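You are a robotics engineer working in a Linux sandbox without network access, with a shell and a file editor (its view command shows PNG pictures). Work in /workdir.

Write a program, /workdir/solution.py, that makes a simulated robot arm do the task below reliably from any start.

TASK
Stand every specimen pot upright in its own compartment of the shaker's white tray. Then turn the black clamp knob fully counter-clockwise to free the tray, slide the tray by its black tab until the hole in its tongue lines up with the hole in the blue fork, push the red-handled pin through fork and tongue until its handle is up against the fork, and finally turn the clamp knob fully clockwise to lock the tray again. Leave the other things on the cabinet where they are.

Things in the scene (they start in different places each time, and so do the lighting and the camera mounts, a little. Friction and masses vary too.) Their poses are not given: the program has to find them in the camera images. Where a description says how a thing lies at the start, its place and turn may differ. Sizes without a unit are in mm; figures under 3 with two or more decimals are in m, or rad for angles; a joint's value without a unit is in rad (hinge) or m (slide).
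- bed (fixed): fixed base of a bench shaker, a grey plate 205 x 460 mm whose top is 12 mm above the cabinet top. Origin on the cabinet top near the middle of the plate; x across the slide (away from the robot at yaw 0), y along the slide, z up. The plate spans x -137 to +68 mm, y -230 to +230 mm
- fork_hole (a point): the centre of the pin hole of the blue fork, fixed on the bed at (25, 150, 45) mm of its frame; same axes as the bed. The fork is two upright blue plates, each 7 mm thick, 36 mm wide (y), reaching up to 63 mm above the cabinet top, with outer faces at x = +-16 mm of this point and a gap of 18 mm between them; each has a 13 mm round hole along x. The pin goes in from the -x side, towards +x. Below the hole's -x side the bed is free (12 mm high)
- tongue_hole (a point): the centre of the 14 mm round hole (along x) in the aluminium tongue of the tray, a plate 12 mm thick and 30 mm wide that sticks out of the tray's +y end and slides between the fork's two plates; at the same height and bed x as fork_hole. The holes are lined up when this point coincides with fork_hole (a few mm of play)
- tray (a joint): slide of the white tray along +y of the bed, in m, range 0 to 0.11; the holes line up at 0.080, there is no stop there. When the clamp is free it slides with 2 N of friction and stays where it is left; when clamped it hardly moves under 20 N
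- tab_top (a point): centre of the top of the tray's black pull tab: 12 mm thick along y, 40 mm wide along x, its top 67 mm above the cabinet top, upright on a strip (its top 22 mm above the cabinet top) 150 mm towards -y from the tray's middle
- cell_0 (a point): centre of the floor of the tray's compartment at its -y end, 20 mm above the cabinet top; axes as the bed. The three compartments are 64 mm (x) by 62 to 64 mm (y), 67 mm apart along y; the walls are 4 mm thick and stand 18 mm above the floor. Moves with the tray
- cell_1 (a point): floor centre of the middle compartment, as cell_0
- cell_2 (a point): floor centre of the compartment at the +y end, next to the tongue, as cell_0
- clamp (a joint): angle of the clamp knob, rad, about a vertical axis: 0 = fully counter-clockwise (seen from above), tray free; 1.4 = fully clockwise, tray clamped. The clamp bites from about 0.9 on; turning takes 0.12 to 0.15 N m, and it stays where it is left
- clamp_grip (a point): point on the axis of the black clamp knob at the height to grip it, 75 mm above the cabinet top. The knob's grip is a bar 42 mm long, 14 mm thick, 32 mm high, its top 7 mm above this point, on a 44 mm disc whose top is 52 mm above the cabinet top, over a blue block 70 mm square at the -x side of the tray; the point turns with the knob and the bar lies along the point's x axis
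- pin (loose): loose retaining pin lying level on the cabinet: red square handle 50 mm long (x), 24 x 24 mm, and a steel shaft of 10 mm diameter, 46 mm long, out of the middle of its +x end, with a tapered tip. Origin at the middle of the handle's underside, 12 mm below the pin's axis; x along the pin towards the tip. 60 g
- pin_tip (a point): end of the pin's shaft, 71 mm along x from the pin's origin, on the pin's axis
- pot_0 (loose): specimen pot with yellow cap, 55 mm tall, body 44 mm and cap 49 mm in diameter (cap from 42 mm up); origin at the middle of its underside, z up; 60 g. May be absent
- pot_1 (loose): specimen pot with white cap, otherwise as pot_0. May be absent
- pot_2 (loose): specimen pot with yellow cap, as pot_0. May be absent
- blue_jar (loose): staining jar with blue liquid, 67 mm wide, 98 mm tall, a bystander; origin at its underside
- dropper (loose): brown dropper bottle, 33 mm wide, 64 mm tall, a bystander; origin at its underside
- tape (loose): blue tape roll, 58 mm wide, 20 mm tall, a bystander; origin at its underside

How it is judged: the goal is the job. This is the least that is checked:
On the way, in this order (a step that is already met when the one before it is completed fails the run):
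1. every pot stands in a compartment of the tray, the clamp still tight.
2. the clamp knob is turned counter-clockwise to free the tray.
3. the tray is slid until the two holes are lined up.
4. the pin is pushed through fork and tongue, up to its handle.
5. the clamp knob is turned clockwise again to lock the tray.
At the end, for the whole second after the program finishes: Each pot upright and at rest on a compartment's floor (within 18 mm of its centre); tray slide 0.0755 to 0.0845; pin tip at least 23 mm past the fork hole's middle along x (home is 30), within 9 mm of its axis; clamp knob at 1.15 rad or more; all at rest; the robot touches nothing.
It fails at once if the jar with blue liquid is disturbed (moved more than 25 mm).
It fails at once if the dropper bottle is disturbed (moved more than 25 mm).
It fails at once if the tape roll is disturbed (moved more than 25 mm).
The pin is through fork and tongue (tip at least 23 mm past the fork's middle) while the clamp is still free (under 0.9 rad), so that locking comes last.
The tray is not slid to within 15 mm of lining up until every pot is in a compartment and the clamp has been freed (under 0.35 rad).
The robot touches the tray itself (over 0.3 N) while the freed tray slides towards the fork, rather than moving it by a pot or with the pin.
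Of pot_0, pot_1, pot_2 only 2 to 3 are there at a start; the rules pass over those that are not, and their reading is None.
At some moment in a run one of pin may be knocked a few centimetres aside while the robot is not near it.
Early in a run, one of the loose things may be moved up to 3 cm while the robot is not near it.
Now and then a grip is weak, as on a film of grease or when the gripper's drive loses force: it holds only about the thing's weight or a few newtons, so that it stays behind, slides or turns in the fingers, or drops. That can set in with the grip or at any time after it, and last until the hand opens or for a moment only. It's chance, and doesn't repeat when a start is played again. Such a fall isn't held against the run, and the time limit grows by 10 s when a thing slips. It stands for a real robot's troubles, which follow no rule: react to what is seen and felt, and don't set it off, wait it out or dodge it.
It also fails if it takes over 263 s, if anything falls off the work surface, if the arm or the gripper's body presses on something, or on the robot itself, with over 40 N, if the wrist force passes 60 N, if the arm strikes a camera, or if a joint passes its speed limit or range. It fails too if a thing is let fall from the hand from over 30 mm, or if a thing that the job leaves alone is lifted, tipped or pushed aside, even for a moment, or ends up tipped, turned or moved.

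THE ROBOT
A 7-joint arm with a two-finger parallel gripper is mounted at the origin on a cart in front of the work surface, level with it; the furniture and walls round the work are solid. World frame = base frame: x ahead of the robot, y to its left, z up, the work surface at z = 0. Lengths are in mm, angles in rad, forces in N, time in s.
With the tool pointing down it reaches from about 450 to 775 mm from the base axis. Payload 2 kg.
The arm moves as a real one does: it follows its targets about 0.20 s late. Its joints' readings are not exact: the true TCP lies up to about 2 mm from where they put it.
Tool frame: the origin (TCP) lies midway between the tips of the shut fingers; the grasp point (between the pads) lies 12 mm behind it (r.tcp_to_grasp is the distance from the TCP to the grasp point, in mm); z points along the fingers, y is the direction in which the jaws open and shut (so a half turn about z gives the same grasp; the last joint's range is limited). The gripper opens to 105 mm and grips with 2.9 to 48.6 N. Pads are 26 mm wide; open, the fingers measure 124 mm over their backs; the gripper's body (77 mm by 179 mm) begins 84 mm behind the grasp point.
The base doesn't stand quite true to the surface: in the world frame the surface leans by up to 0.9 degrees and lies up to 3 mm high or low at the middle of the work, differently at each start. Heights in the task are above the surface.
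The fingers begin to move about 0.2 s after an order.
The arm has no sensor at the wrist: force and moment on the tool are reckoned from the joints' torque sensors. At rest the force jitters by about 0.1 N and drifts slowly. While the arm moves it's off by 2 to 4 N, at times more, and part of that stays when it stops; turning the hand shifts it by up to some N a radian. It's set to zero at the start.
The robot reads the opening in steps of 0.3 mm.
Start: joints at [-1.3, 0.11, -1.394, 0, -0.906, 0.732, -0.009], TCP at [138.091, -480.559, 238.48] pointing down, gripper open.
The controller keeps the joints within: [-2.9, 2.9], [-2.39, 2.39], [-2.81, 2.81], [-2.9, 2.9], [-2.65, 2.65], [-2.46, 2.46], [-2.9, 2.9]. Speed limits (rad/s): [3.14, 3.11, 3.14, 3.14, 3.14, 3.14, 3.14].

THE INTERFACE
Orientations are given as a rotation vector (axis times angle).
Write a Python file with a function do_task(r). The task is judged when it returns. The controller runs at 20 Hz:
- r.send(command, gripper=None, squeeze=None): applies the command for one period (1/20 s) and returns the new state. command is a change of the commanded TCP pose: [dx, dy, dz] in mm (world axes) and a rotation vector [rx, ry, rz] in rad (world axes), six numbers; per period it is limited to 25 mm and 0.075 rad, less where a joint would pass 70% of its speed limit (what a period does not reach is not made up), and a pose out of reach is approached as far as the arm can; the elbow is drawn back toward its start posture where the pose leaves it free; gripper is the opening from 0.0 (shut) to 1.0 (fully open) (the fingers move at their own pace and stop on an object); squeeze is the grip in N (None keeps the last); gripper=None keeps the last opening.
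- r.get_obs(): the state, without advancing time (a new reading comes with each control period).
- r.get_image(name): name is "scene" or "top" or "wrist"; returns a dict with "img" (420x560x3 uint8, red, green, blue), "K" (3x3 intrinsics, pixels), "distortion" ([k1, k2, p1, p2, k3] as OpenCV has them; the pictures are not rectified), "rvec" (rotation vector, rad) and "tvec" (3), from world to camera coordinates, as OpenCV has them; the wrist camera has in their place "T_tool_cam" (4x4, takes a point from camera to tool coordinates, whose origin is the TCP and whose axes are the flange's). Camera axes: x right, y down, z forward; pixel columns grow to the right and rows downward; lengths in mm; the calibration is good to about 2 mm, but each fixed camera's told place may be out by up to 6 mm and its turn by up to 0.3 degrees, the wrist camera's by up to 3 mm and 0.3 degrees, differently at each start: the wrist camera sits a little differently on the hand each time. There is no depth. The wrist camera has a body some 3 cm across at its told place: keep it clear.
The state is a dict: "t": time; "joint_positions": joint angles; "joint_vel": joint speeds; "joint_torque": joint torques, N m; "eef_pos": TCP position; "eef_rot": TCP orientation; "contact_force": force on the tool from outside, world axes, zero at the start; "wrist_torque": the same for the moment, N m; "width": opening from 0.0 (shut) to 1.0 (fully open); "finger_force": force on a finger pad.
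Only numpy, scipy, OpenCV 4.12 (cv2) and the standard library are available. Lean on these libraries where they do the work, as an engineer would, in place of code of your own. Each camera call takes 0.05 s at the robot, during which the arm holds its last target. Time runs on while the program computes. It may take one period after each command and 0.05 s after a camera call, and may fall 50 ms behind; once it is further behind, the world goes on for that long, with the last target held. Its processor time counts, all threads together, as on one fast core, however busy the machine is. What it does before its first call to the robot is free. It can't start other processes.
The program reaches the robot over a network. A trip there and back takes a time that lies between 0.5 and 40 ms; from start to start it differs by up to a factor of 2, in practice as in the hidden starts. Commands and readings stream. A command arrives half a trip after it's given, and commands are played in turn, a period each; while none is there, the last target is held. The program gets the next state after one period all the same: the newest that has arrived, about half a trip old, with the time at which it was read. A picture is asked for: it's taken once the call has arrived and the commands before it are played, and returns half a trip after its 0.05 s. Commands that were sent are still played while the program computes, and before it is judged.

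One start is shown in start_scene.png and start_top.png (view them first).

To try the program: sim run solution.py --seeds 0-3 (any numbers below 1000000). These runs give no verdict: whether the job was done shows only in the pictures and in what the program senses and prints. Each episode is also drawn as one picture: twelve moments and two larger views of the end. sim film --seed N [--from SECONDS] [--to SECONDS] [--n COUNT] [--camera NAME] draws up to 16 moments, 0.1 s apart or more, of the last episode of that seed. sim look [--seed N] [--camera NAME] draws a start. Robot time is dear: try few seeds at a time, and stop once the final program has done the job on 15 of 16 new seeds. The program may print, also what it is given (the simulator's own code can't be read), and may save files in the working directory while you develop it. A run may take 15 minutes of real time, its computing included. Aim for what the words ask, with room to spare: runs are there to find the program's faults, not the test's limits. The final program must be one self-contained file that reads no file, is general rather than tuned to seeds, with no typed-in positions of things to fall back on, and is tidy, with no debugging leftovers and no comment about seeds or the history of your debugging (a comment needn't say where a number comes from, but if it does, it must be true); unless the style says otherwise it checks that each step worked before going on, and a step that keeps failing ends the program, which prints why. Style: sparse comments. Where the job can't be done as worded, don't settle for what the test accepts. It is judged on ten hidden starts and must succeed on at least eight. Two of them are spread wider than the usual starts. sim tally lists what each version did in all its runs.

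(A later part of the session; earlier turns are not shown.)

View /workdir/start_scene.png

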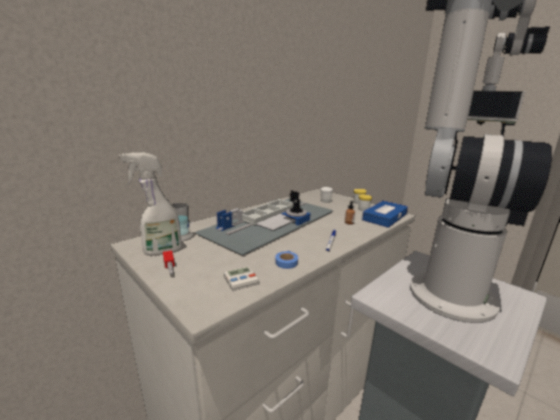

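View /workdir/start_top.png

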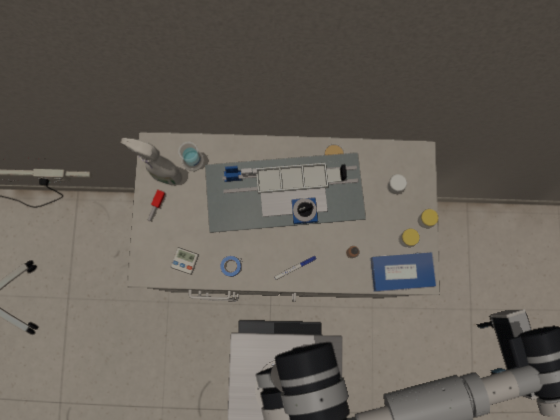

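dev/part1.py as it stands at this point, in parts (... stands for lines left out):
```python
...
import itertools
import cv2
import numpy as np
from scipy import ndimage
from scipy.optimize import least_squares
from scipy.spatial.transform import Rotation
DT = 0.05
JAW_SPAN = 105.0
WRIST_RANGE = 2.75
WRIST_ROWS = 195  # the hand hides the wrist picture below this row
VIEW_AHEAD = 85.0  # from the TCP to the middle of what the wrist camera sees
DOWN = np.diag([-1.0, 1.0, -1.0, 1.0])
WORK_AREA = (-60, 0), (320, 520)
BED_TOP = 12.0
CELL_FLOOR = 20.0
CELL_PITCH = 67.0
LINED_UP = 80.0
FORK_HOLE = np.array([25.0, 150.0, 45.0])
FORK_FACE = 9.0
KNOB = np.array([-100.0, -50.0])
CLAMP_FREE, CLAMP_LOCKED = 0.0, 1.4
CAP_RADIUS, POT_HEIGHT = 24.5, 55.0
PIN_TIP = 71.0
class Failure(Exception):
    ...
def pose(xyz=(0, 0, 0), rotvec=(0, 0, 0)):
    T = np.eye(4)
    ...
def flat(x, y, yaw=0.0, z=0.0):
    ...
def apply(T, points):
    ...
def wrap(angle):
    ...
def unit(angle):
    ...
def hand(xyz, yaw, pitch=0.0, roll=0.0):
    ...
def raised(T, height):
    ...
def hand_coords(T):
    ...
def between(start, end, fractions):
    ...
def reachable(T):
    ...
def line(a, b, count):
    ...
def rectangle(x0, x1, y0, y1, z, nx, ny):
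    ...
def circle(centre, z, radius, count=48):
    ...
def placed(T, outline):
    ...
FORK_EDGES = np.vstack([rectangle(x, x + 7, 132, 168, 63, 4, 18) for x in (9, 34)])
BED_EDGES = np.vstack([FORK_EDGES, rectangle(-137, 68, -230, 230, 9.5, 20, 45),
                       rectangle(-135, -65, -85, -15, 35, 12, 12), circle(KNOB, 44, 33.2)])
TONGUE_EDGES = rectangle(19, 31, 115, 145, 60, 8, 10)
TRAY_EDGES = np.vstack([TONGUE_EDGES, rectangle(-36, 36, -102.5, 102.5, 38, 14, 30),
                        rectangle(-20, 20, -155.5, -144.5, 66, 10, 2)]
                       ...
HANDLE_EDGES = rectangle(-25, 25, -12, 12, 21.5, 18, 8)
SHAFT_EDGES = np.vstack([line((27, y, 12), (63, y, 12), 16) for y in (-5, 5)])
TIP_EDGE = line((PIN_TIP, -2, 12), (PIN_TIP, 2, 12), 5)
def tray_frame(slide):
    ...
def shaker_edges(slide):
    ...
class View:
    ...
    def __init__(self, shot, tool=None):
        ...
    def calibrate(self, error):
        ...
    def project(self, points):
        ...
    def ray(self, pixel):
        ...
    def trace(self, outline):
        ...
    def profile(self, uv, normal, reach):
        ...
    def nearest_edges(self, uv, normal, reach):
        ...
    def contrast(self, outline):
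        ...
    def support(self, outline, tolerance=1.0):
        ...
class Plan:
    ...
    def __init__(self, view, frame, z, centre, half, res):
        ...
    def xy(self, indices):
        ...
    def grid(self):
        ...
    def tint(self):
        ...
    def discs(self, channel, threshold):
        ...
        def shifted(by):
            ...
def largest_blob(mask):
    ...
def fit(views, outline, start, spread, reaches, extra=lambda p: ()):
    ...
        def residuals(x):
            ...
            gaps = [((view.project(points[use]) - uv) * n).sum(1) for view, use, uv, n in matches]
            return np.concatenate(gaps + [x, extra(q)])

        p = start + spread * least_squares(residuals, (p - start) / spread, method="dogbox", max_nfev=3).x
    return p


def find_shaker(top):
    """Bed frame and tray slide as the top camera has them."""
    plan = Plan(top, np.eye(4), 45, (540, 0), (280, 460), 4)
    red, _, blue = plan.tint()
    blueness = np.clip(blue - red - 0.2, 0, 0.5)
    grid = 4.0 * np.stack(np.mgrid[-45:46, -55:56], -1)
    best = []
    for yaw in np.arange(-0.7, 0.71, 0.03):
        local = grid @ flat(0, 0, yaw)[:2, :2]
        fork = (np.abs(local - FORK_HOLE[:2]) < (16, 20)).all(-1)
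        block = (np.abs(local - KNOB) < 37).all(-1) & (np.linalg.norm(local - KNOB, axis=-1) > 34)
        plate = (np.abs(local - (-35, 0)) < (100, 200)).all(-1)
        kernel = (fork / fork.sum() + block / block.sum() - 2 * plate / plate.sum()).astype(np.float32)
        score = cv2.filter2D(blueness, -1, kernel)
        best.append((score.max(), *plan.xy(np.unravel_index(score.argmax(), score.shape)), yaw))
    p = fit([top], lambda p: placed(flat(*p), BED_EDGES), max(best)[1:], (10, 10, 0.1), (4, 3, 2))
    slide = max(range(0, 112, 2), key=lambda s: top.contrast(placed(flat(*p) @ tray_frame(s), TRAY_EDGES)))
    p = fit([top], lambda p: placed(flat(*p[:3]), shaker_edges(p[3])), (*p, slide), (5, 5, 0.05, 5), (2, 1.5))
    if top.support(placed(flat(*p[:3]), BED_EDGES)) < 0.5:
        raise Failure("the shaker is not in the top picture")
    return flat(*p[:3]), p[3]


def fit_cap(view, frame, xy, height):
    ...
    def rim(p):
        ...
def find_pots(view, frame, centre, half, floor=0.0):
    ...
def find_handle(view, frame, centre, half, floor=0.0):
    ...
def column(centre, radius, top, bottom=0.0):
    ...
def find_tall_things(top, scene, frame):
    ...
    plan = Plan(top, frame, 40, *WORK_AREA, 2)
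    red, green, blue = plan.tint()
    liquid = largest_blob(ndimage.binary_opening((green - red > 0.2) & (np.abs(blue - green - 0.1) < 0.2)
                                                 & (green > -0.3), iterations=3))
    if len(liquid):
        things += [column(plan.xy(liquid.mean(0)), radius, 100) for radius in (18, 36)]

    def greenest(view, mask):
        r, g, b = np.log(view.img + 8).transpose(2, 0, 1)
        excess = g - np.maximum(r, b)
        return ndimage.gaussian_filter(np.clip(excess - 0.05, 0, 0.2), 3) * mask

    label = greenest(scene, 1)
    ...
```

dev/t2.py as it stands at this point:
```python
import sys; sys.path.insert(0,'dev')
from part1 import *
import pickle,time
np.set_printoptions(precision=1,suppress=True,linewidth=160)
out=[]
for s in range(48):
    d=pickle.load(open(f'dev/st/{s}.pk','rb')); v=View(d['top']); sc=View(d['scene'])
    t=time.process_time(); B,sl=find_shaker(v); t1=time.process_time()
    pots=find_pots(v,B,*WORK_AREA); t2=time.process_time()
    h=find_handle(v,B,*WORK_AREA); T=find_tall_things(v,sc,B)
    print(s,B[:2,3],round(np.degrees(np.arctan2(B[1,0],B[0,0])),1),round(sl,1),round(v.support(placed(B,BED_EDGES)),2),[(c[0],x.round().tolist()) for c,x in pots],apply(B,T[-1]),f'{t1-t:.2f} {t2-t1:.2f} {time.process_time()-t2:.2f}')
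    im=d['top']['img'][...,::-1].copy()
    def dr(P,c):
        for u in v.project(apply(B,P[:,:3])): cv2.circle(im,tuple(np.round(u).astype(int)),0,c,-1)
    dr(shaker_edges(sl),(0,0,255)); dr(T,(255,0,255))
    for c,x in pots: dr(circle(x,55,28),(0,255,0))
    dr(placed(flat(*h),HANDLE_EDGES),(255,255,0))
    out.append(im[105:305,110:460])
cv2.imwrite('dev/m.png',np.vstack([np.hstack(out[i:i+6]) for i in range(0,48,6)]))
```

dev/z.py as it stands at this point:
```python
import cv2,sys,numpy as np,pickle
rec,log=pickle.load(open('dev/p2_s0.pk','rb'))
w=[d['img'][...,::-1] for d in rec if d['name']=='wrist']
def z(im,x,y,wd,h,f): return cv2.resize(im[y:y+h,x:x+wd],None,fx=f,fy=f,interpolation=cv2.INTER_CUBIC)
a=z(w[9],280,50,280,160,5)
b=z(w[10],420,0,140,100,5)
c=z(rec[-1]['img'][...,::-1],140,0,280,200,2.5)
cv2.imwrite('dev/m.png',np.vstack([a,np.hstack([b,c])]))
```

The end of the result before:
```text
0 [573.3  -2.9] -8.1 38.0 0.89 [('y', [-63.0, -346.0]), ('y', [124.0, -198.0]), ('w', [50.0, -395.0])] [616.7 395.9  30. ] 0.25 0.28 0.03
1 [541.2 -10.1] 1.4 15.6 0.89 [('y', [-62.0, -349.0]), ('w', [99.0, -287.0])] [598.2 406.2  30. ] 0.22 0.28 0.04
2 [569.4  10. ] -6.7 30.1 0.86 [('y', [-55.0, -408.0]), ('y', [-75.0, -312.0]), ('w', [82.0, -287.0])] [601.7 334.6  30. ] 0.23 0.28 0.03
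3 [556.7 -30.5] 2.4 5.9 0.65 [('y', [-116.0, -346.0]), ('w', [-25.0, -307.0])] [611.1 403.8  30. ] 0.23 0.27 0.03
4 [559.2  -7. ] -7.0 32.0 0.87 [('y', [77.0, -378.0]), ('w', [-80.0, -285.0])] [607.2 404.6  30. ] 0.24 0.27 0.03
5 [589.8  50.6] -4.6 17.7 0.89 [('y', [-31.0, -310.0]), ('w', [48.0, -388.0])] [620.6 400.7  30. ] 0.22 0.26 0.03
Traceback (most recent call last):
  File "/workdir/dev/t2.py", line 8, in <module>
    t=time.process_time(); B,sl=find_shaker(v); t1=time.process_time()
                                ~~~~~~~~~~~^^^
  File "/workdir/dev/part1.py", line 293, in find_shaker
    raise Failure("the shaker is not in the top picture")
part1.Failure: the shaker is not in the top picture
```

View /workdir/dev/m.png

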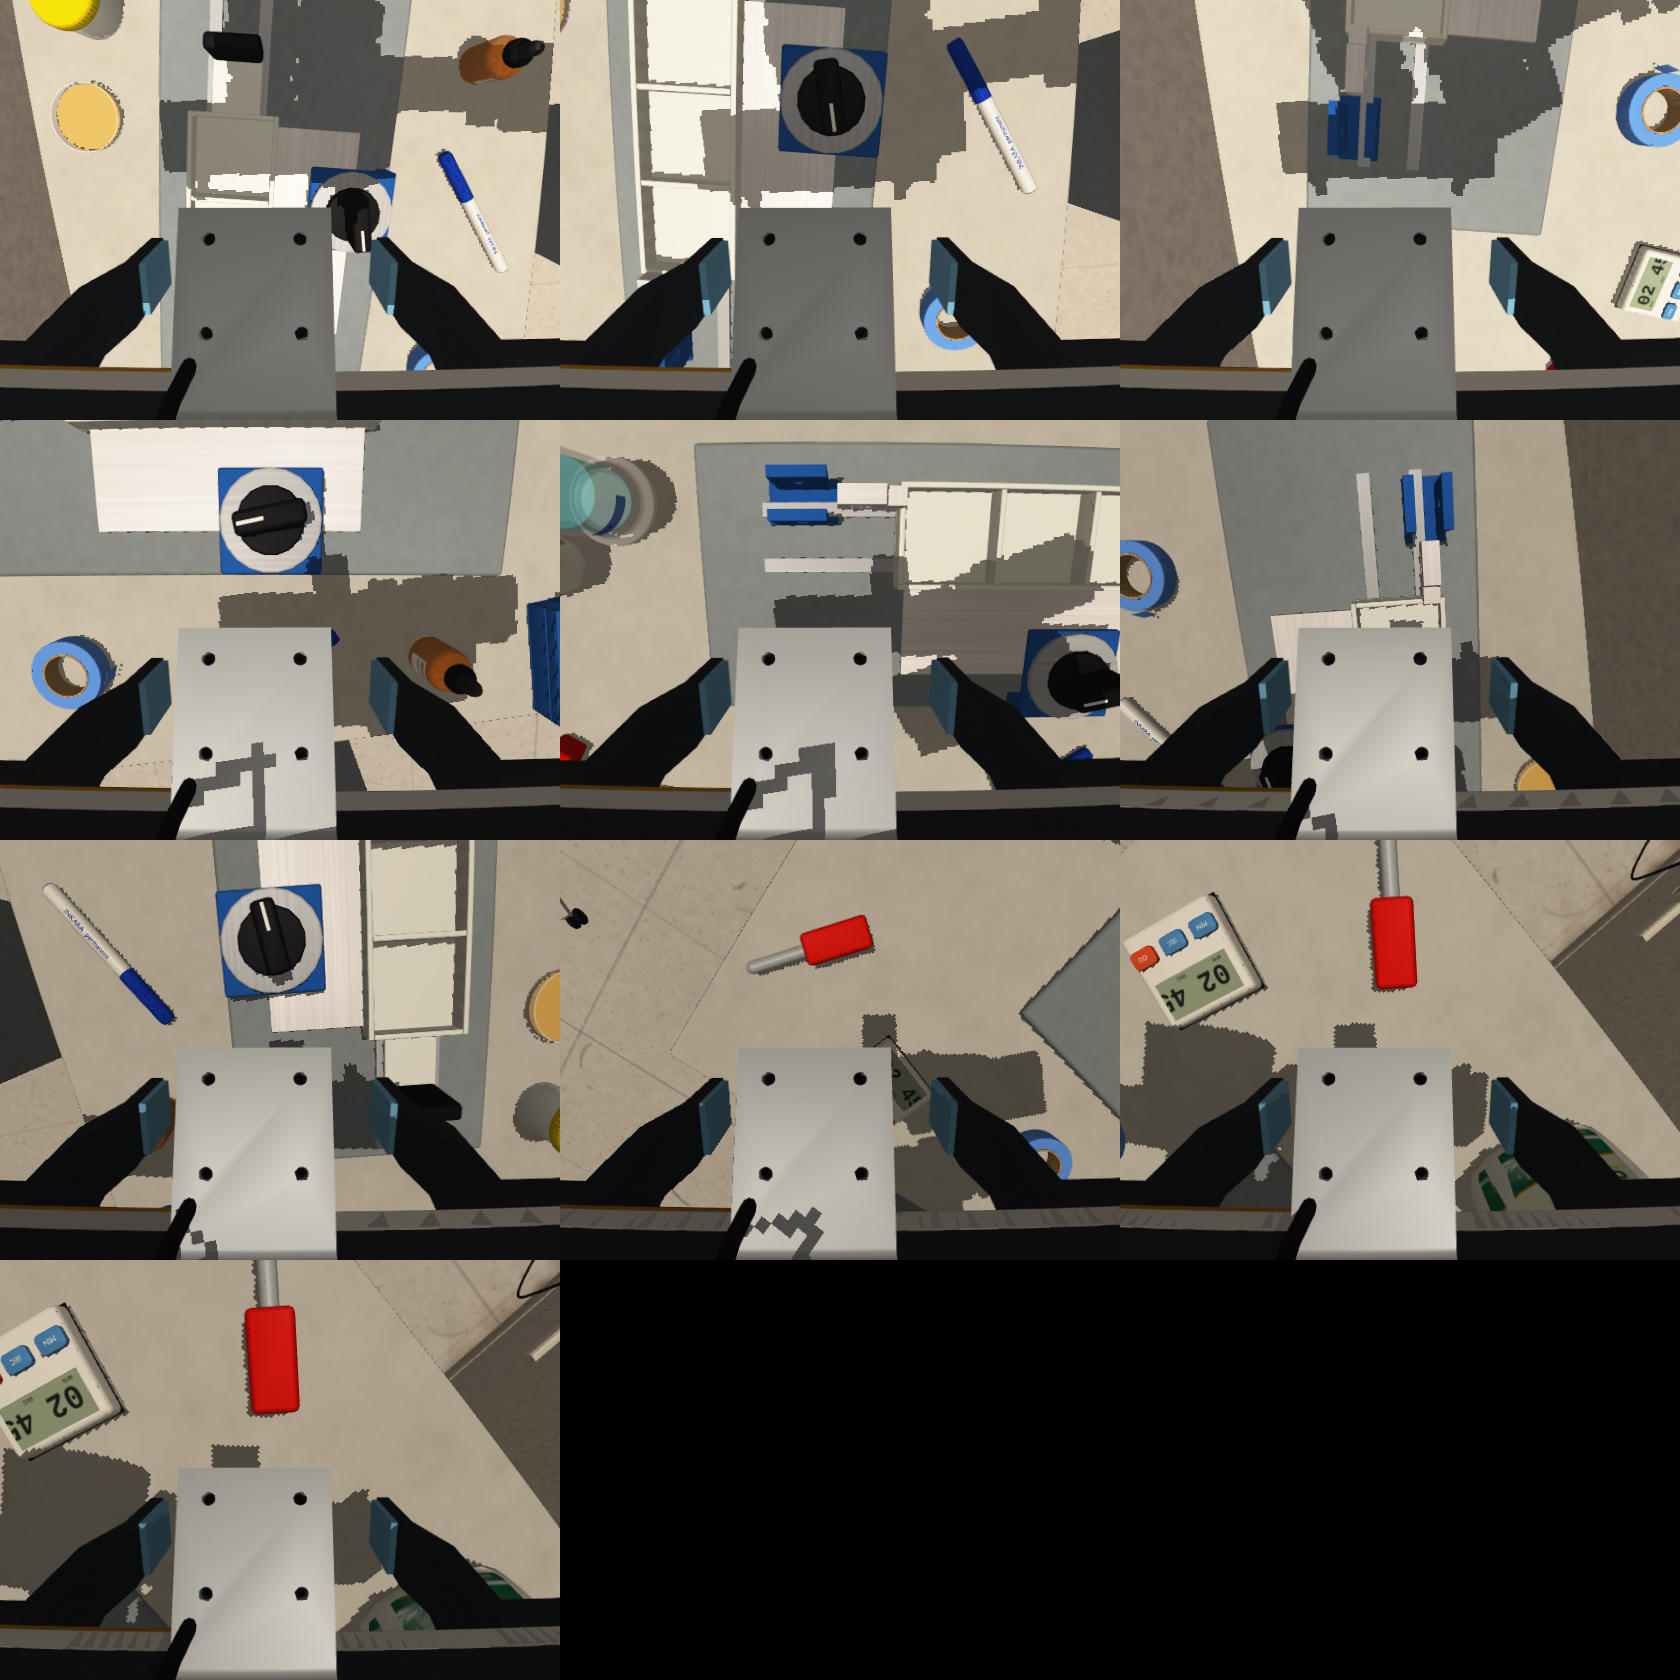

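```bash
cd /workdir; python3 - <<'E'
s=open('dev/part1.py').read()
a=s.index('def find_shaker'); b=s.index('    p = fit([top], lambda p: placed(flat(*p), BED_EDGES)')
s=s[:a]+'''def find_shaker(top):
    """Bed frame and tray slide as the top camera has them."""
    plan = Plan(top, np.eye(4), 25, (540, 0), (280, 460), 4)
    red, _, blue = plan.tint()
    blueness = np.clip(blue - red - 0.2, 0, 0.5)
    edginess = np.minimum(np.linalg.norm(np.gradient(plan.log, axis=(0, 1)), axis=(0, 3)), 0.1)
    grid = 4.0 * np.stack(np.mgrid[-70:71, -70:71], -1)
    best = []
    for yaw in np.arange(-0.6, 0.61, 0.02):
        local = grid @ flat(0, 0, yaw)[:2, :2]
        fork = (np.abs(local - FORK_HOLE[:2]) < (16, 20)).all(-1)
        block = (np.abs(local - KNOB) < 37).all(-1) & (np.linalg.norm(local - KNOB, axis=-1) > 34)
        outside = (np.abs(local - (-34.5, 0)) - (102.5, 230)).max(-1)
        fork, block, rim, plate = (m / m.sum() for m in (fork, block, np.abs(outside) < 2.5, outside < -10))
        score = cv2.filter2D(blueness, -1, fork + block - 2 * plate) + 8 * cv2.filter2D(edginess, -1, rim)
        best.append((score.max(), *plan.xy(np.unravel_index(score.argmax(), score.shape)), yaw))
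'''+s[b:]
s=s.replace("(10, 10, 0.1), (4, 3, 2))","(10, 10, 0.1), (3, 2, 2))")
a=s.index('    def greenest'); 
s=s[:a]+'''    def greenness(view):
        r, g, b = np.log(view.img + 8).transpose(2, 0, 1)
        return np.clip(g - (r + b) / 2 - 2 * np.maximum(b - g, 0) - 0.1 - np.maximum(r - g, 0), 0, 0.2)

    g = greenness(scene)
    m = ndimage.gaussian_filter(g, 6)
    pk = np.unravel_index(m.argmax(), m.shape)
    ray = scene.ray(pk[::-1])
    origin = scene.cam[:3, 3]
    spot = origin + ray * (30 - origin[2]) / ray[2]
    pl = Plan(top, np.eye(4), 30, spot[:2], 50, 2)
    r, g, b = pl.tint()
    m2 = ndimage.gaussian_filter(np.clip(g - r - np.maximum(b - g, 0) * 2, 0, 0.2), 2)
    print('   ', m.max().round(3), spot, m2.max().round(3), pl.xy(np.unravel_index(m2.argmax(), m2.shape)))
    things.append(apply(np.linalg.inv(frame), spot)[None])
    return np.vstack(things)
'''
open('dev/part1.py','w').write(s)
E
python3 dev/t2.py
```

View /workdir/dev/m.png

```text
    0.017 [614.7 394.1  30. ] 0.11 [584.7 344.1]
0 [573.4  -2.9] -8.1 38.0 0.89 [('y', [-63.0, -346.0]), ('y', [124.0, -198.0]), ('w', [50.0, -395.0])] [614.7 394.1  30. ] 0.64 0.27 0.05
    0.03 [598.2 406.2  30. ] 0.101 [572.2 372.2]
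1 [541.2 -10.1] 1.3 15.6 0.89 [('y', [-62.0, -349.0]), ('w', [99.0, -287.0])] [598.2 406.2  30. ] 0.63 0.25 0.04
    0.013 [601.7 334.6  30. ] 0.102 [583.7 346.6]
2 [569.5  10.3] -6.8 29.9 0.86 [('y', [-55.0, -408.0]), ('y', [-75.0, -312.0]), ('w', [82.0, -287.0])] [601.7 334.6  30. ] 0.58 0.24 0.04
    0.025 [611.1 403.8  30. ] 0.082 [575.1 355.8]
3 [558.4 -31.7] 1.5 6.0 0.93 [('y', [-112.0, -347.0]), ('w', [-22.0, -306.0])] [611.1 403.8  30. ] 0.62 0.26 0.04
    0.022 [ 660.1 -479.5   30. ] 0.05 [ 636.1 -429.5]
4 [559.   -7.1] -7.1 31.9 0.9 [('y', [78.0, -378.0]), ('w', [-80.0, -285.0])] [ 660.1 -479.5   30. ] 0.60 0.26 0.04
    0.034 [ 584.7 -309.5   30. ] 0.041 [ 538.7 -267.5]
5 [589.8  50.7] -4.6 17.9 0.89 [('y', [-31.0, -310.0]), ('w', [49.0, -389.0])] [ 584.7 -309.5   30. ] 0.61 0.27 0.04
    0.025 [624.9 401.1  30. ] 0.075 [574.9 363.1]
6 [574.2  39.7] -7.0 44.3 0.9 [('y', [84.0, -373.0]), ('y', [77.0, -299.0]), ('w', [-22.0, -330.0])] [624.9 401.1  30. ] 0.62 0.26 0.04
    0.029 [ 430.1 -388.8   30. ] 0.065 [ 408.1 -338.8]
7 [559.1  -2.3] -4.4 16.6 0.93 [('y', [-123.0, -350.0]), ('y', [82.0, -334.0]), ('w', [3.0, -320.0])] [ 430.1 -388.8   30. ] 0.61 0.27 0.04
    0.02 [613.4 401.   30. ] 0.085 [577.4 365. ]
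8 [559.3  -8.1] 7.7 8.3 0.94 [('y', [-116.0, -372.0]), ('w', [-34.0, -286.0])] [613.4 401.   30. ] 0.60 0.27 0.04
    0.026 [600.  404.3  30. ] 0.109 [584.  366.3]
9 [601.6 -19.6] 4.3 37.9 0.94 [('y', [-151.0, -356.0]), ('y', [-39.0, -332.0])] [600.  404.3  30. ] 0.60 0.23 0.04
    0.015 [618.5 400.8  30. ] 0.065 [578.5 368.8]
10 [598.1 -27. ] -5.9 27.5 0.89 [('y', [-11.0, -373.0]), ('y', [-33.0, -309.0]), ('w', [-123.0, -335.0])] [618.5 400.8  30. ] 0.59 0.31 0.04
    0.025 [594.  405.3  30. ] 0.106 [568.  363.3]
11 [561.6   8.9] -6.7 7.5 0.65 [('y', [109.0, -304.0]), ('w', [-10.0, -311.0])] [594.  405.3  30. ] 0.63 0.30 0.05
    0.028 [607.9 401.2  30. ] 0.09 [577.9 369.2]
12 [557.9  15.6] -5.6 41.7 0.89 [('y', [-41.0, -306.0]), ('y', [92.0, -287.0])] [607.9 401.2  30. ] 0.62 0.29 0.04
    0.026 [612.7 399.   30. ] 0.063 [582.7 367. ]
13 [603.3  16.9] 3.5 26.1 0.88 [('y', [-69.0, -296.0]), ('y', [-111.0, -371.0]), ('w', [-181.0, -316.0])] [612.7 399.   30. ] 0.62 0.27 0.04
    0.018 [608.1 407.2  30. ] 0.095 [574.1 373.2]
14 [558.2  42.9] 6.1 34.1 0.92 [('y', [-25.0, -305.0]), ('w', [-141.0, -291.0])] [608.1 407.2  30. ] 0.60 0.27 0.04
    0.025 [602.8 398.   30. ] 0.06 [576.8 348. ]
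15 [565.5   1. ] 7.4 7.7 0.67 [('y', [-11.0, -308.0]), ('w', [-78.0, -367.0])] [602.8 398.   30. ] 0.60 0.26 0.04
    0.025 [ 526.6 -466.9   30. ] 0.029 [ 488.6 -416.9]
16 [555.7  -7. ] -2.2 33.7 0.91 [('y', [-54.0, -406.0]), ('y', [79.0, -291.0]), ('w', [-140.0, -321.0])] [ 526.6 -466.9   30. ] 0.64 0.29 0.05
    0.026 [623.9 401.8  30. ] 0.089 [673.9 451.8]
17 [587.  -31.5] -2.5 11.7 0.91 [('y', [-115.0, -365.0]), ('y', [-175.0, -296.0]), ('w', [-12.0, -325.0])] [623.9 401.8  30. ] 0.59 0.25 0.03
    0.022 [611.2 398.9  30. ] 0.108 [579.2 348.9]
18 [574.1  27.5] -6.8 48.4 0.91 [('y', [-77.0, -307.0]), ('y', [80.0, -374.0]), ('w', [45.0, -294.0])] [611.2 398.9  30. ] 0.60 0.28 0.05
    0.028 [606.1 406.   30. ] 0.059 [580.1 372. ]
19 [577.1 -25.1] 0.0 29.8 0.89 [('y', [-42.0, -340.0]), ('w', [42.0, -332.0])] [606.1 406.   30. ] 0.63 0.32 0.04
    0.026 [613.3 394.4  30. ] 0.091 [573.3 358.4]
20 [541.6  -4.8] 0.5 21.8 0.91 [('y', [23.0, -411.0]), ('y', [-94.0, -296.0])] [613.3 394.4  30. ] 0.62 0.29 0.04
    0.028 [576.4 377.9  30. ] 0.141 [526.4 421.9]
21 [592.9  28.9] -6.7 35.7 0.84 [('y', [-22.0, -397.0]), ('y', [69.0, -333.0]), ('w', [-140.0, -362.0])] [576.4 377.9  30. ] 0.64 0.29 0.05
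    0.022 [ 460.3 -328.8   30. ] 0.048 [ 436.3 -278.8]
22 [561.4  21.2] 2.2 24.1 0.9 [('y', [-141.0, -290.0]), ('y', [21.0, -282.0]), ('w', [-68.0, -318.0])] [ 460.3 -328.8   30. ] 0.63 0.29 0.04
    0.025 [605.5 400.2  30. ] 0.089 [579.5 360.2]
23 [584.9  49.8] -6.4 33.5 0.9 [('y', [-13.0, -404.0]), ('w', [-39.0, -324.0])] [605.5 400.2  30. ] 0.63 0.30 0.04
    0.031 [ 597.5 -455.7   30. ] 0.099 [ 547.5 -405.7]
24 [539.6 -57.8] 0.1 29.9 0.95 [('y', [70.0, -287.0]), ('y', [4.0, -328.0]), ('w', [-109.0, -284.0])] [ 597.5 -455.7   30. ] 0.62 0.27 0.04
    0.025 [587.3 399.8  30. ] 0.075 [569.3 361.8]
25 [557.5 -50.9] -1.9 1.1 0.95 [('y', [17.0, -343.0]), ('y', [-61.0, -286.0]), ('w', [-128.0, -260.0])] [587.3 399.8  30. ] 0.60 0.32 0.04
    0.026 [586.8 416.2  30. ] 0.082 [570.8 366.2]
26 [569.4  19.4] 3.3 41.7 0.91 [('y', [-76.0, -340.0]), ('y', [2.0, -299.0])] [586.8 416.2  30. ] 0.62 0.30 0.04
    0.024 [615.3 403.8  30. ] 0.109 [579.3 363.8]
27 [590.3 -21.5] -2.8 49.7 0.9 [('y', [22.0, -337.0]), ('y', [-150.0, -283.0]), ('w', [-101.0, -384.0])] [615.3 403.8  30. ] 0.63 0.28 0.04
    0.019 [602.6 407.3  30. ] 0.102 [576.6 375.3]
28 [585.6 -29.2] 2.5 30.1 0.91 [('y', [-76.0, -293.0]), ('y', [19.0, -305.0]), ('w', [-146.0, -338.0])] [602.6 407.3  30. ] 0.63 0.30 0.04
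    0.027 [609.3 398.1  30. ] 0.082 [571.3 366.1]
29 [549.4  18.6] -3.4 8.2 0.91 [('y', [-103.0, -317.0]), ('y', [69.0, -418.0]), ('w', [111.0, -314.0])] [609.3 398.1  30. ] 0.60 0.27 0.04
    0.024 [602.8 405.4  30. ] 0.079 [568.8 359.4]
30 [539.9  26.1] 1.6 40.0 0.91 [('y', [-150.0, -345.0]), ('y', [-43.0, -293.0])] [602.8 405.4  30. ] 0.63 0.28 0.04
    0.022 [ 515.  -419.5   30. ] 0.071 [ 547.  -369.5]
31 [603.7 -42.1] -0.5 36.4 0.94 [('y', [-56.0, -312.0]), ('y', [-135.0, -300.0]), ('w', [26.0, -308.0])] [ 515.  -419.5   30. ] 0.64 0.30 0.04
    0.036 [ 564.3 -462.6   30. ] 0.047 [ 614.3 -412.6]
32 [562.8  17.6] -3.2 37.6 0.85 [('y', [0.0, -293.0]), ('y', [-28.0, -386.0])] [ 564.3 -462.6   30. ] 0.62 0.29 0.04
    0.018 [600.1 396.9  30. ] 0.089 [578.1 366.9]
33 [575.    6.1] -4.2 31.7 0.88 [('y', [-60.0, -308.0]), ('y', [46.0, -357.0])] [600.1 396.9  30. ] 0.63 0.26 0.04
    0.015 [ 514.  -431.8   30. ] 0.087 [ 464.  -383.8]
34 [545.   -9.6] 2.4 28.1 0.91 [('y', [-97.0, -357.0]), ('w', [-9.0, -288.0])] [ 514.  -431.8   30. ] 0.59 0.24 0.04
    0.029 [618.6 390.2  30. ] 0.048 [576.6 346.2]
35 [569.5  -3.6] 7.1 5.9 0.88 [('y', [-47.0, -354.0]), ('y', [-144.0, -330.0])] [618.6 390.2  30. ] 0.63 0.25 0.04
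    0.029 [ 452.7 -334.9   30. ] 0.073 [ 408.7 -284.9]
36 [541.4   3.8] -1.7 36.2 0.93 [('y', [-122.0, -281.0]), ('y', [30.0, -395.0]), ('w', [48.0, -286.0])] [ 452.7 -334.9   30. ] 0.63 0.30 0.04
    0.015 [594.6 410.8  30. ] 0.085 [580.6 366.8]
37 [560.7  37.7] 4.3 13.5 0.89 [('y', [-110.0, -327.0]), ('y', [-111.0, -414.0])] [594.6 410.8  30. ] 0.65 0.27 0.04
    0.028 [ 601.9 -416.3   30. ] 0.007 [ 561.9 -418.3]
38 [559.2  -9.9] -3.6 47.4 0.89 [('y', [10.0, -311.0]), ('w', [-85.0, -343.0])] [ 601.9 -416.3   30. ] 0.63 0.28 0.05
    0.017 [630.2 395.4  30. ] 0.097 [580.2 365.4]
39 [562.3 -34.7] -3.2 29.9 0.95 [('y', [-78.0, -306.0]), ('y', [-4.0, -316.0]), ('w', [72.0, -301.0])] [630.2 395.4  30. ] 0.62 0.26 0.04
    0.027 [610.6 406.2  30. ] 0.075 [568.6 356.2]
40 [551.4  -8.4] 6.9 49.4 0.91 [('y', [-190.0, -277.0]), ('y', [-101.0, -331.0])] [610.6 406.2  30. ] 0.60 0.23 0.04
    0.025 [610.3 399.9  30. ] 0.082 [572.3 367.9]
41 [593.6  29. ] 5.3 44.1 0.88 [('y', [-116.0, -314.0]), ('w', [-199.0, -219.0])] [610.3 399.9  30. ] 0.60 0.23 0.04
    0.026 [621.5 398.   30. ] 0.067 [581.5 364. ]
42 [590.   -9.6] 3.7 5.8 0.72 [('y', [-129.0, -357.0]), ('y', [-38.0, -307.0]), ('w', [-55.0, -398.0])] [621.5 398.   30. ] 0.64 0.28 0.04
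    0.014 [617.6 402.4  30. ] 0.079 [575.6 368.4]
43 [585.2 -42.3] 5.8 31.8 0.87 [('y', [-186.0, -134.0]), ('y', [-111.0, -316.0]), ('w', [-18.0, -280.0])] [617.6 402.4  30. ] 0.61 0.29 0.04
    0.026 [606.5 401.8  30. ] 0.093 [580.5 365.8]
44 [553.6 -86. ] 7.9 8.0 0.96 [('y', [-84.0, -302.0]), ('y', [-5.0, -315.0])] [606.5 401.8  30. ] 0.62 0.30 0.04
    0.023 [608.4 407.7  30. ] 0.108 [584.4 357.7]
45 [588.5  -1.8] 5.0 25.6 0.9 [('y', [-12.0, -295.0]), ('w', [-163.0, -293.0])] [608.4 407.7  30. ] 0.61 0.28 0.04
    0.018 [583.2 407.3  30. ] 0.108 [577.2 357.3]
46 [598.2 -45.9] 2.2 49.7 0.91 [('y', [-49.0, -328.0]), ('y', [-152.0, -292.0])] [583.2 407.3  30. ] 0.61 0.27 0.04
    0.022 [607.7 403.7  30. ] 0.095 [581.7 371.7]
47 [593.6  30.6] -6.3 48.0 0.91 [('y', [-45.0, -310.0]), ('y', [-20.0, -400.0]), ('w', [58.0, -313.0])] [607.7 403.7  30. ] 0.64 0.25 0.04
```

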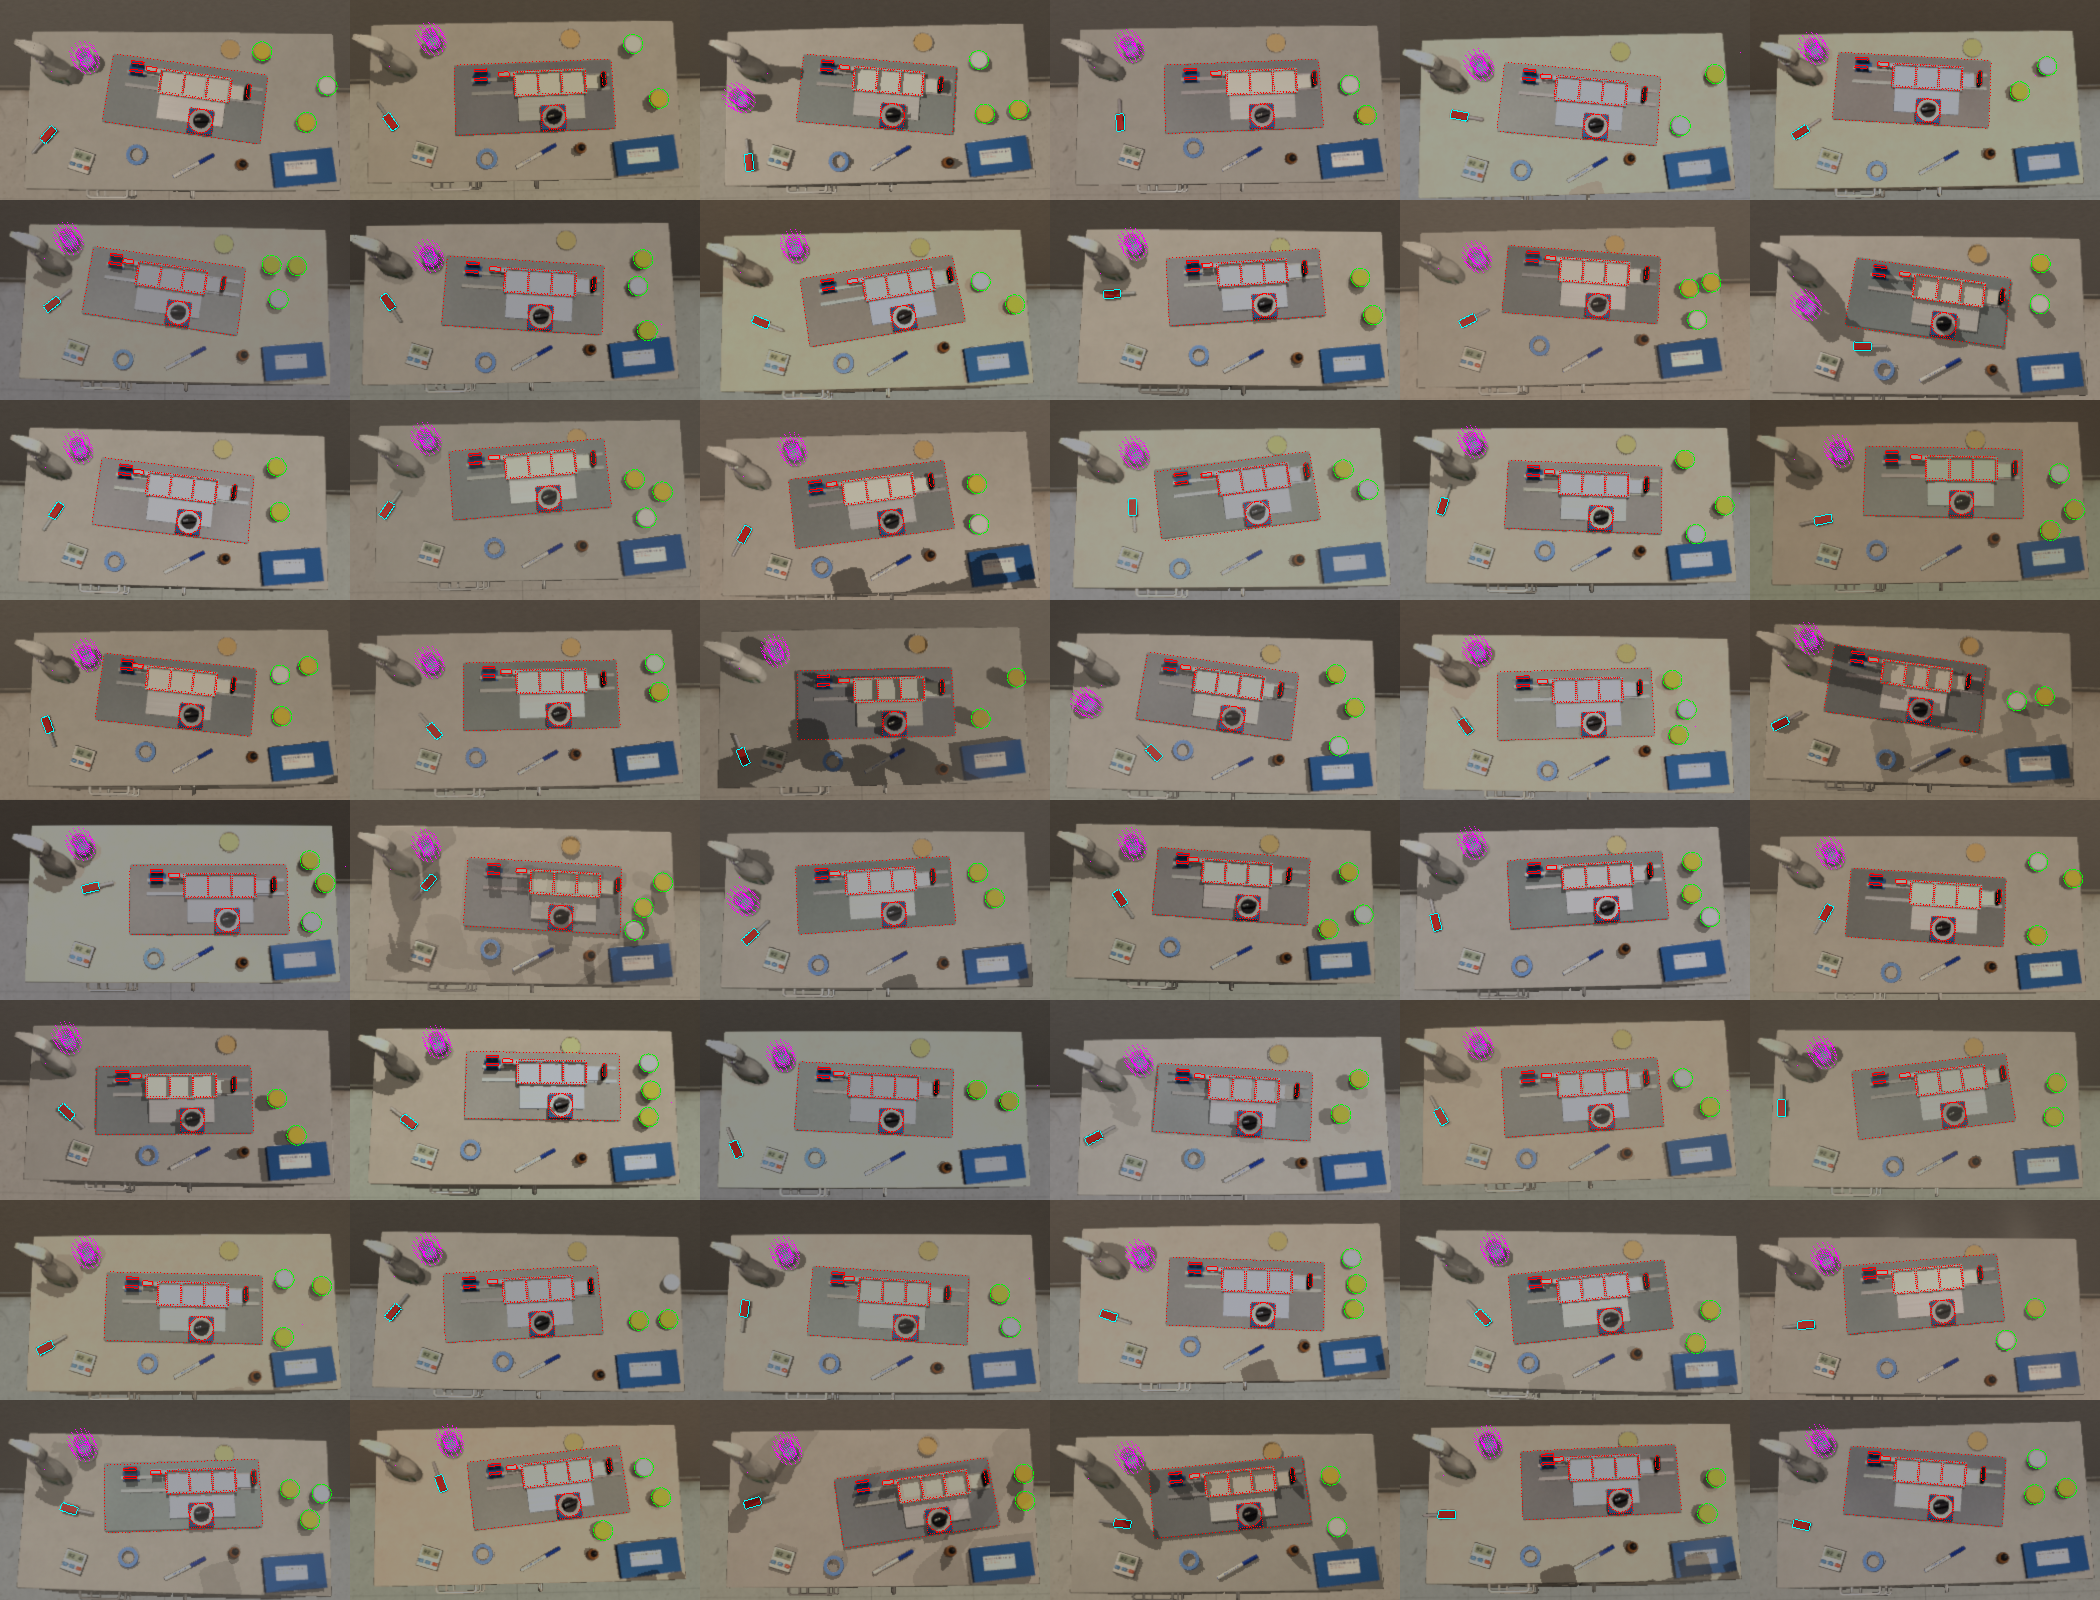

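```bash
cd /workdir; cat > dev/t3.py <<'E'
import sys; sys.path.insert(0,'dev')
from part1 import *
import pickle
np.set_printoptions(precision=2,suppress=True,linewidth=160)
for s in (37,0,24,42,4,25):
    d=pickle.load(open(f'dev/st/{s}.pk','rb')); v=View(d['top']); B,sl=find_shaker(v)
    plan=Plan(v,B,55,*WORK_AREA,2); r,g,b=plan.tint()
    for xy in plan.discs(np.ascontiguousarray(b),0.06):
        xy,ra,sh=fit_cap(v,B,xy,55); face=np.linalg.norm(plan.grid()-xy,axis=-1)<16
        print(s,xy,round(ra,1),round(sh,2),np.ptp((b-r)[face]).round(2),np.median((b-r)[face]).round(2),np.ptp(b[face]).round(2))
ims=[]
def vplane(v,o,ax,up,w,h):
    U,Z=np.meshgrid(np.arange(-w,w,.5),np.arange(h,-10,-.5)); P=o+U[...,None]*ax+Z[...,None]*up
    uv=v.project(P.reshape(-1,3)).reshape(*U.shape,2).astype(np.float32)
    im=cv2.remap(v.img,uv,None,cv2.INTER_CUBIC)[...,::-1].clip(0,255).astype(np.uint8).copy()
    for z in range(0,h,20): im[int((h-z)*2)-1,::4]=(0,255,0); cv2.putText(im,str(z),(0,(h-z)*2),0,.4,(0,0,255))
    for u in range(-w,w,20): im[::4,(u+w)*2]=(0,255,0) if u else (0,0,255)
    return im
d=pickle.load(open(f'dev/st/0.pk','rb')); sc=View(d['scene']); top=View(d['top'])
ims.append(vplane(sc,np.array([612,365,5.]),np.array([-.4,-.917,0]),np.array([0,0,1.]),100,290))
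rec,log=pickle.load(open('dev/p2_s0.pk','rb')); w=[View(d,pose(d['o']['eef_pos'],d['o']['eef_rot'])) for d in rec if d['name']=='wrist']
for v,z in ((top,5),(top,260),(w[9],80),(w[10],5)):
    ims.append(vplane(v,np.array([480,380,z]),np.array([0,-1.,0]),np.array([1,0,0.]),100,290))
cv2.imwrite('dev/m.png',np.hstack(ims))
E
python3 dev/t3.py
```

View /workdir/dev/m.png

```text
37 [  -3.22 -435.84] 24.2 0.73 0.01 0.09 0.01
37 [  -6.15 -169.26] 24.0 0.46 0.01 0.08 0.05
37 [-250.11 -357.93] 23.6 0.31 0.08 0.08 0.15
37 [-203.62   67.45] 27.7 0.81 0.13 -0.11 0.36
37 [-247.41 -310.12] 24.1 0.31 0.09 0.06 0.12
37 [135.16 393.73] 23.4 0.23 0.19 0.02 0.72
0 [  50.42 -395.24] 24.2 0.96 0.01 0.06 0.0
0 [  -7.32 -142.09] 23.8 0.46 0.02 0.05 0.17
0 [-197.48 -318.52] 23.5 0.23 0.1 0.05 0.19
0 [-187.6  -367.66] 23.5 0.29 0.04 0.05 0.17
24 [  -4.57 -149.05] 24.2 0.44 0.02 0.05 0.05
24 [-108.63 -283.65] 23.7 1.0 0.01 0.05 0.0
24 [ 42.75 496.23] 22.8 0.21 0.02 -0.05 0.04
24 [-212.13 -270.56] 23.3 0.25 0.04 0.05 0.05
42 [ -55.06 -398.2 ] 24.1 0.96 0.01 0.09 0.01
42 [  -8.21 -175.41] 24.4 0.58 0.02 0.09 0.04
42 [-277.83 -316.3 ] 23.4 0.25 0.06 0.09 0.13
42 [-213.96  162.15] 27.8 0.98 0.15 -0.09 0.5
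42 [110.13 441.11] 24.4 0.23 0.18 0.03 0.65
42 [-276.13 -270.13] 24.0 0.29 0.07 0.08 0.11
4 [ -79.7  -285.08] 23.5 1.0 0.01 0.07 0.0
4 [  -4.69 -151.29] 24.7 0.56 0.02 0.07 0.09
4 [-197.82 -310.08] 24.2 0.29 0.07 0.07 0.07
4 [-191.35 -356.68] 23.7 0.33 0.1 0.07 0.11
4 [ -4.76 377.18] 26.3 0.42 0.02 -0.16 0.34
25 [-127.79 -260.42] 23.9 1.0 0.04 0.05 0.06
25 [-85.9   12.63] 25.3 0.56 0.02 0.06 0.07
25 [-221.76 -250.45] 24.0 0.27 0.09 0.03 0.17
25 [ -8.65 103.8 ] 23.9 0.46 0.04 0.1 0.32
25 [-203.16  145.9 ] 27.5 1.0 0.19 -0.01 0.36
25 [-17.29  21.11] 24.3 0.48 0.02 0.03 0.14
25 [-16.31 -58.4 ] 24.4 0.29 0.01 0.03 0.12
25 [-218.21 -298.07] 23.4 0.25 0.05 0.04 0.2
25 [  -9.18 -174.63] 24.1 0.5 0.03 0.02 0.17
25 [ -18.23 -122.58] 24.1 0.27 0.01 0.03 0.13
25 [ 76.72 345.28] 25.2 0.6 0.13 0.42 0.28
```

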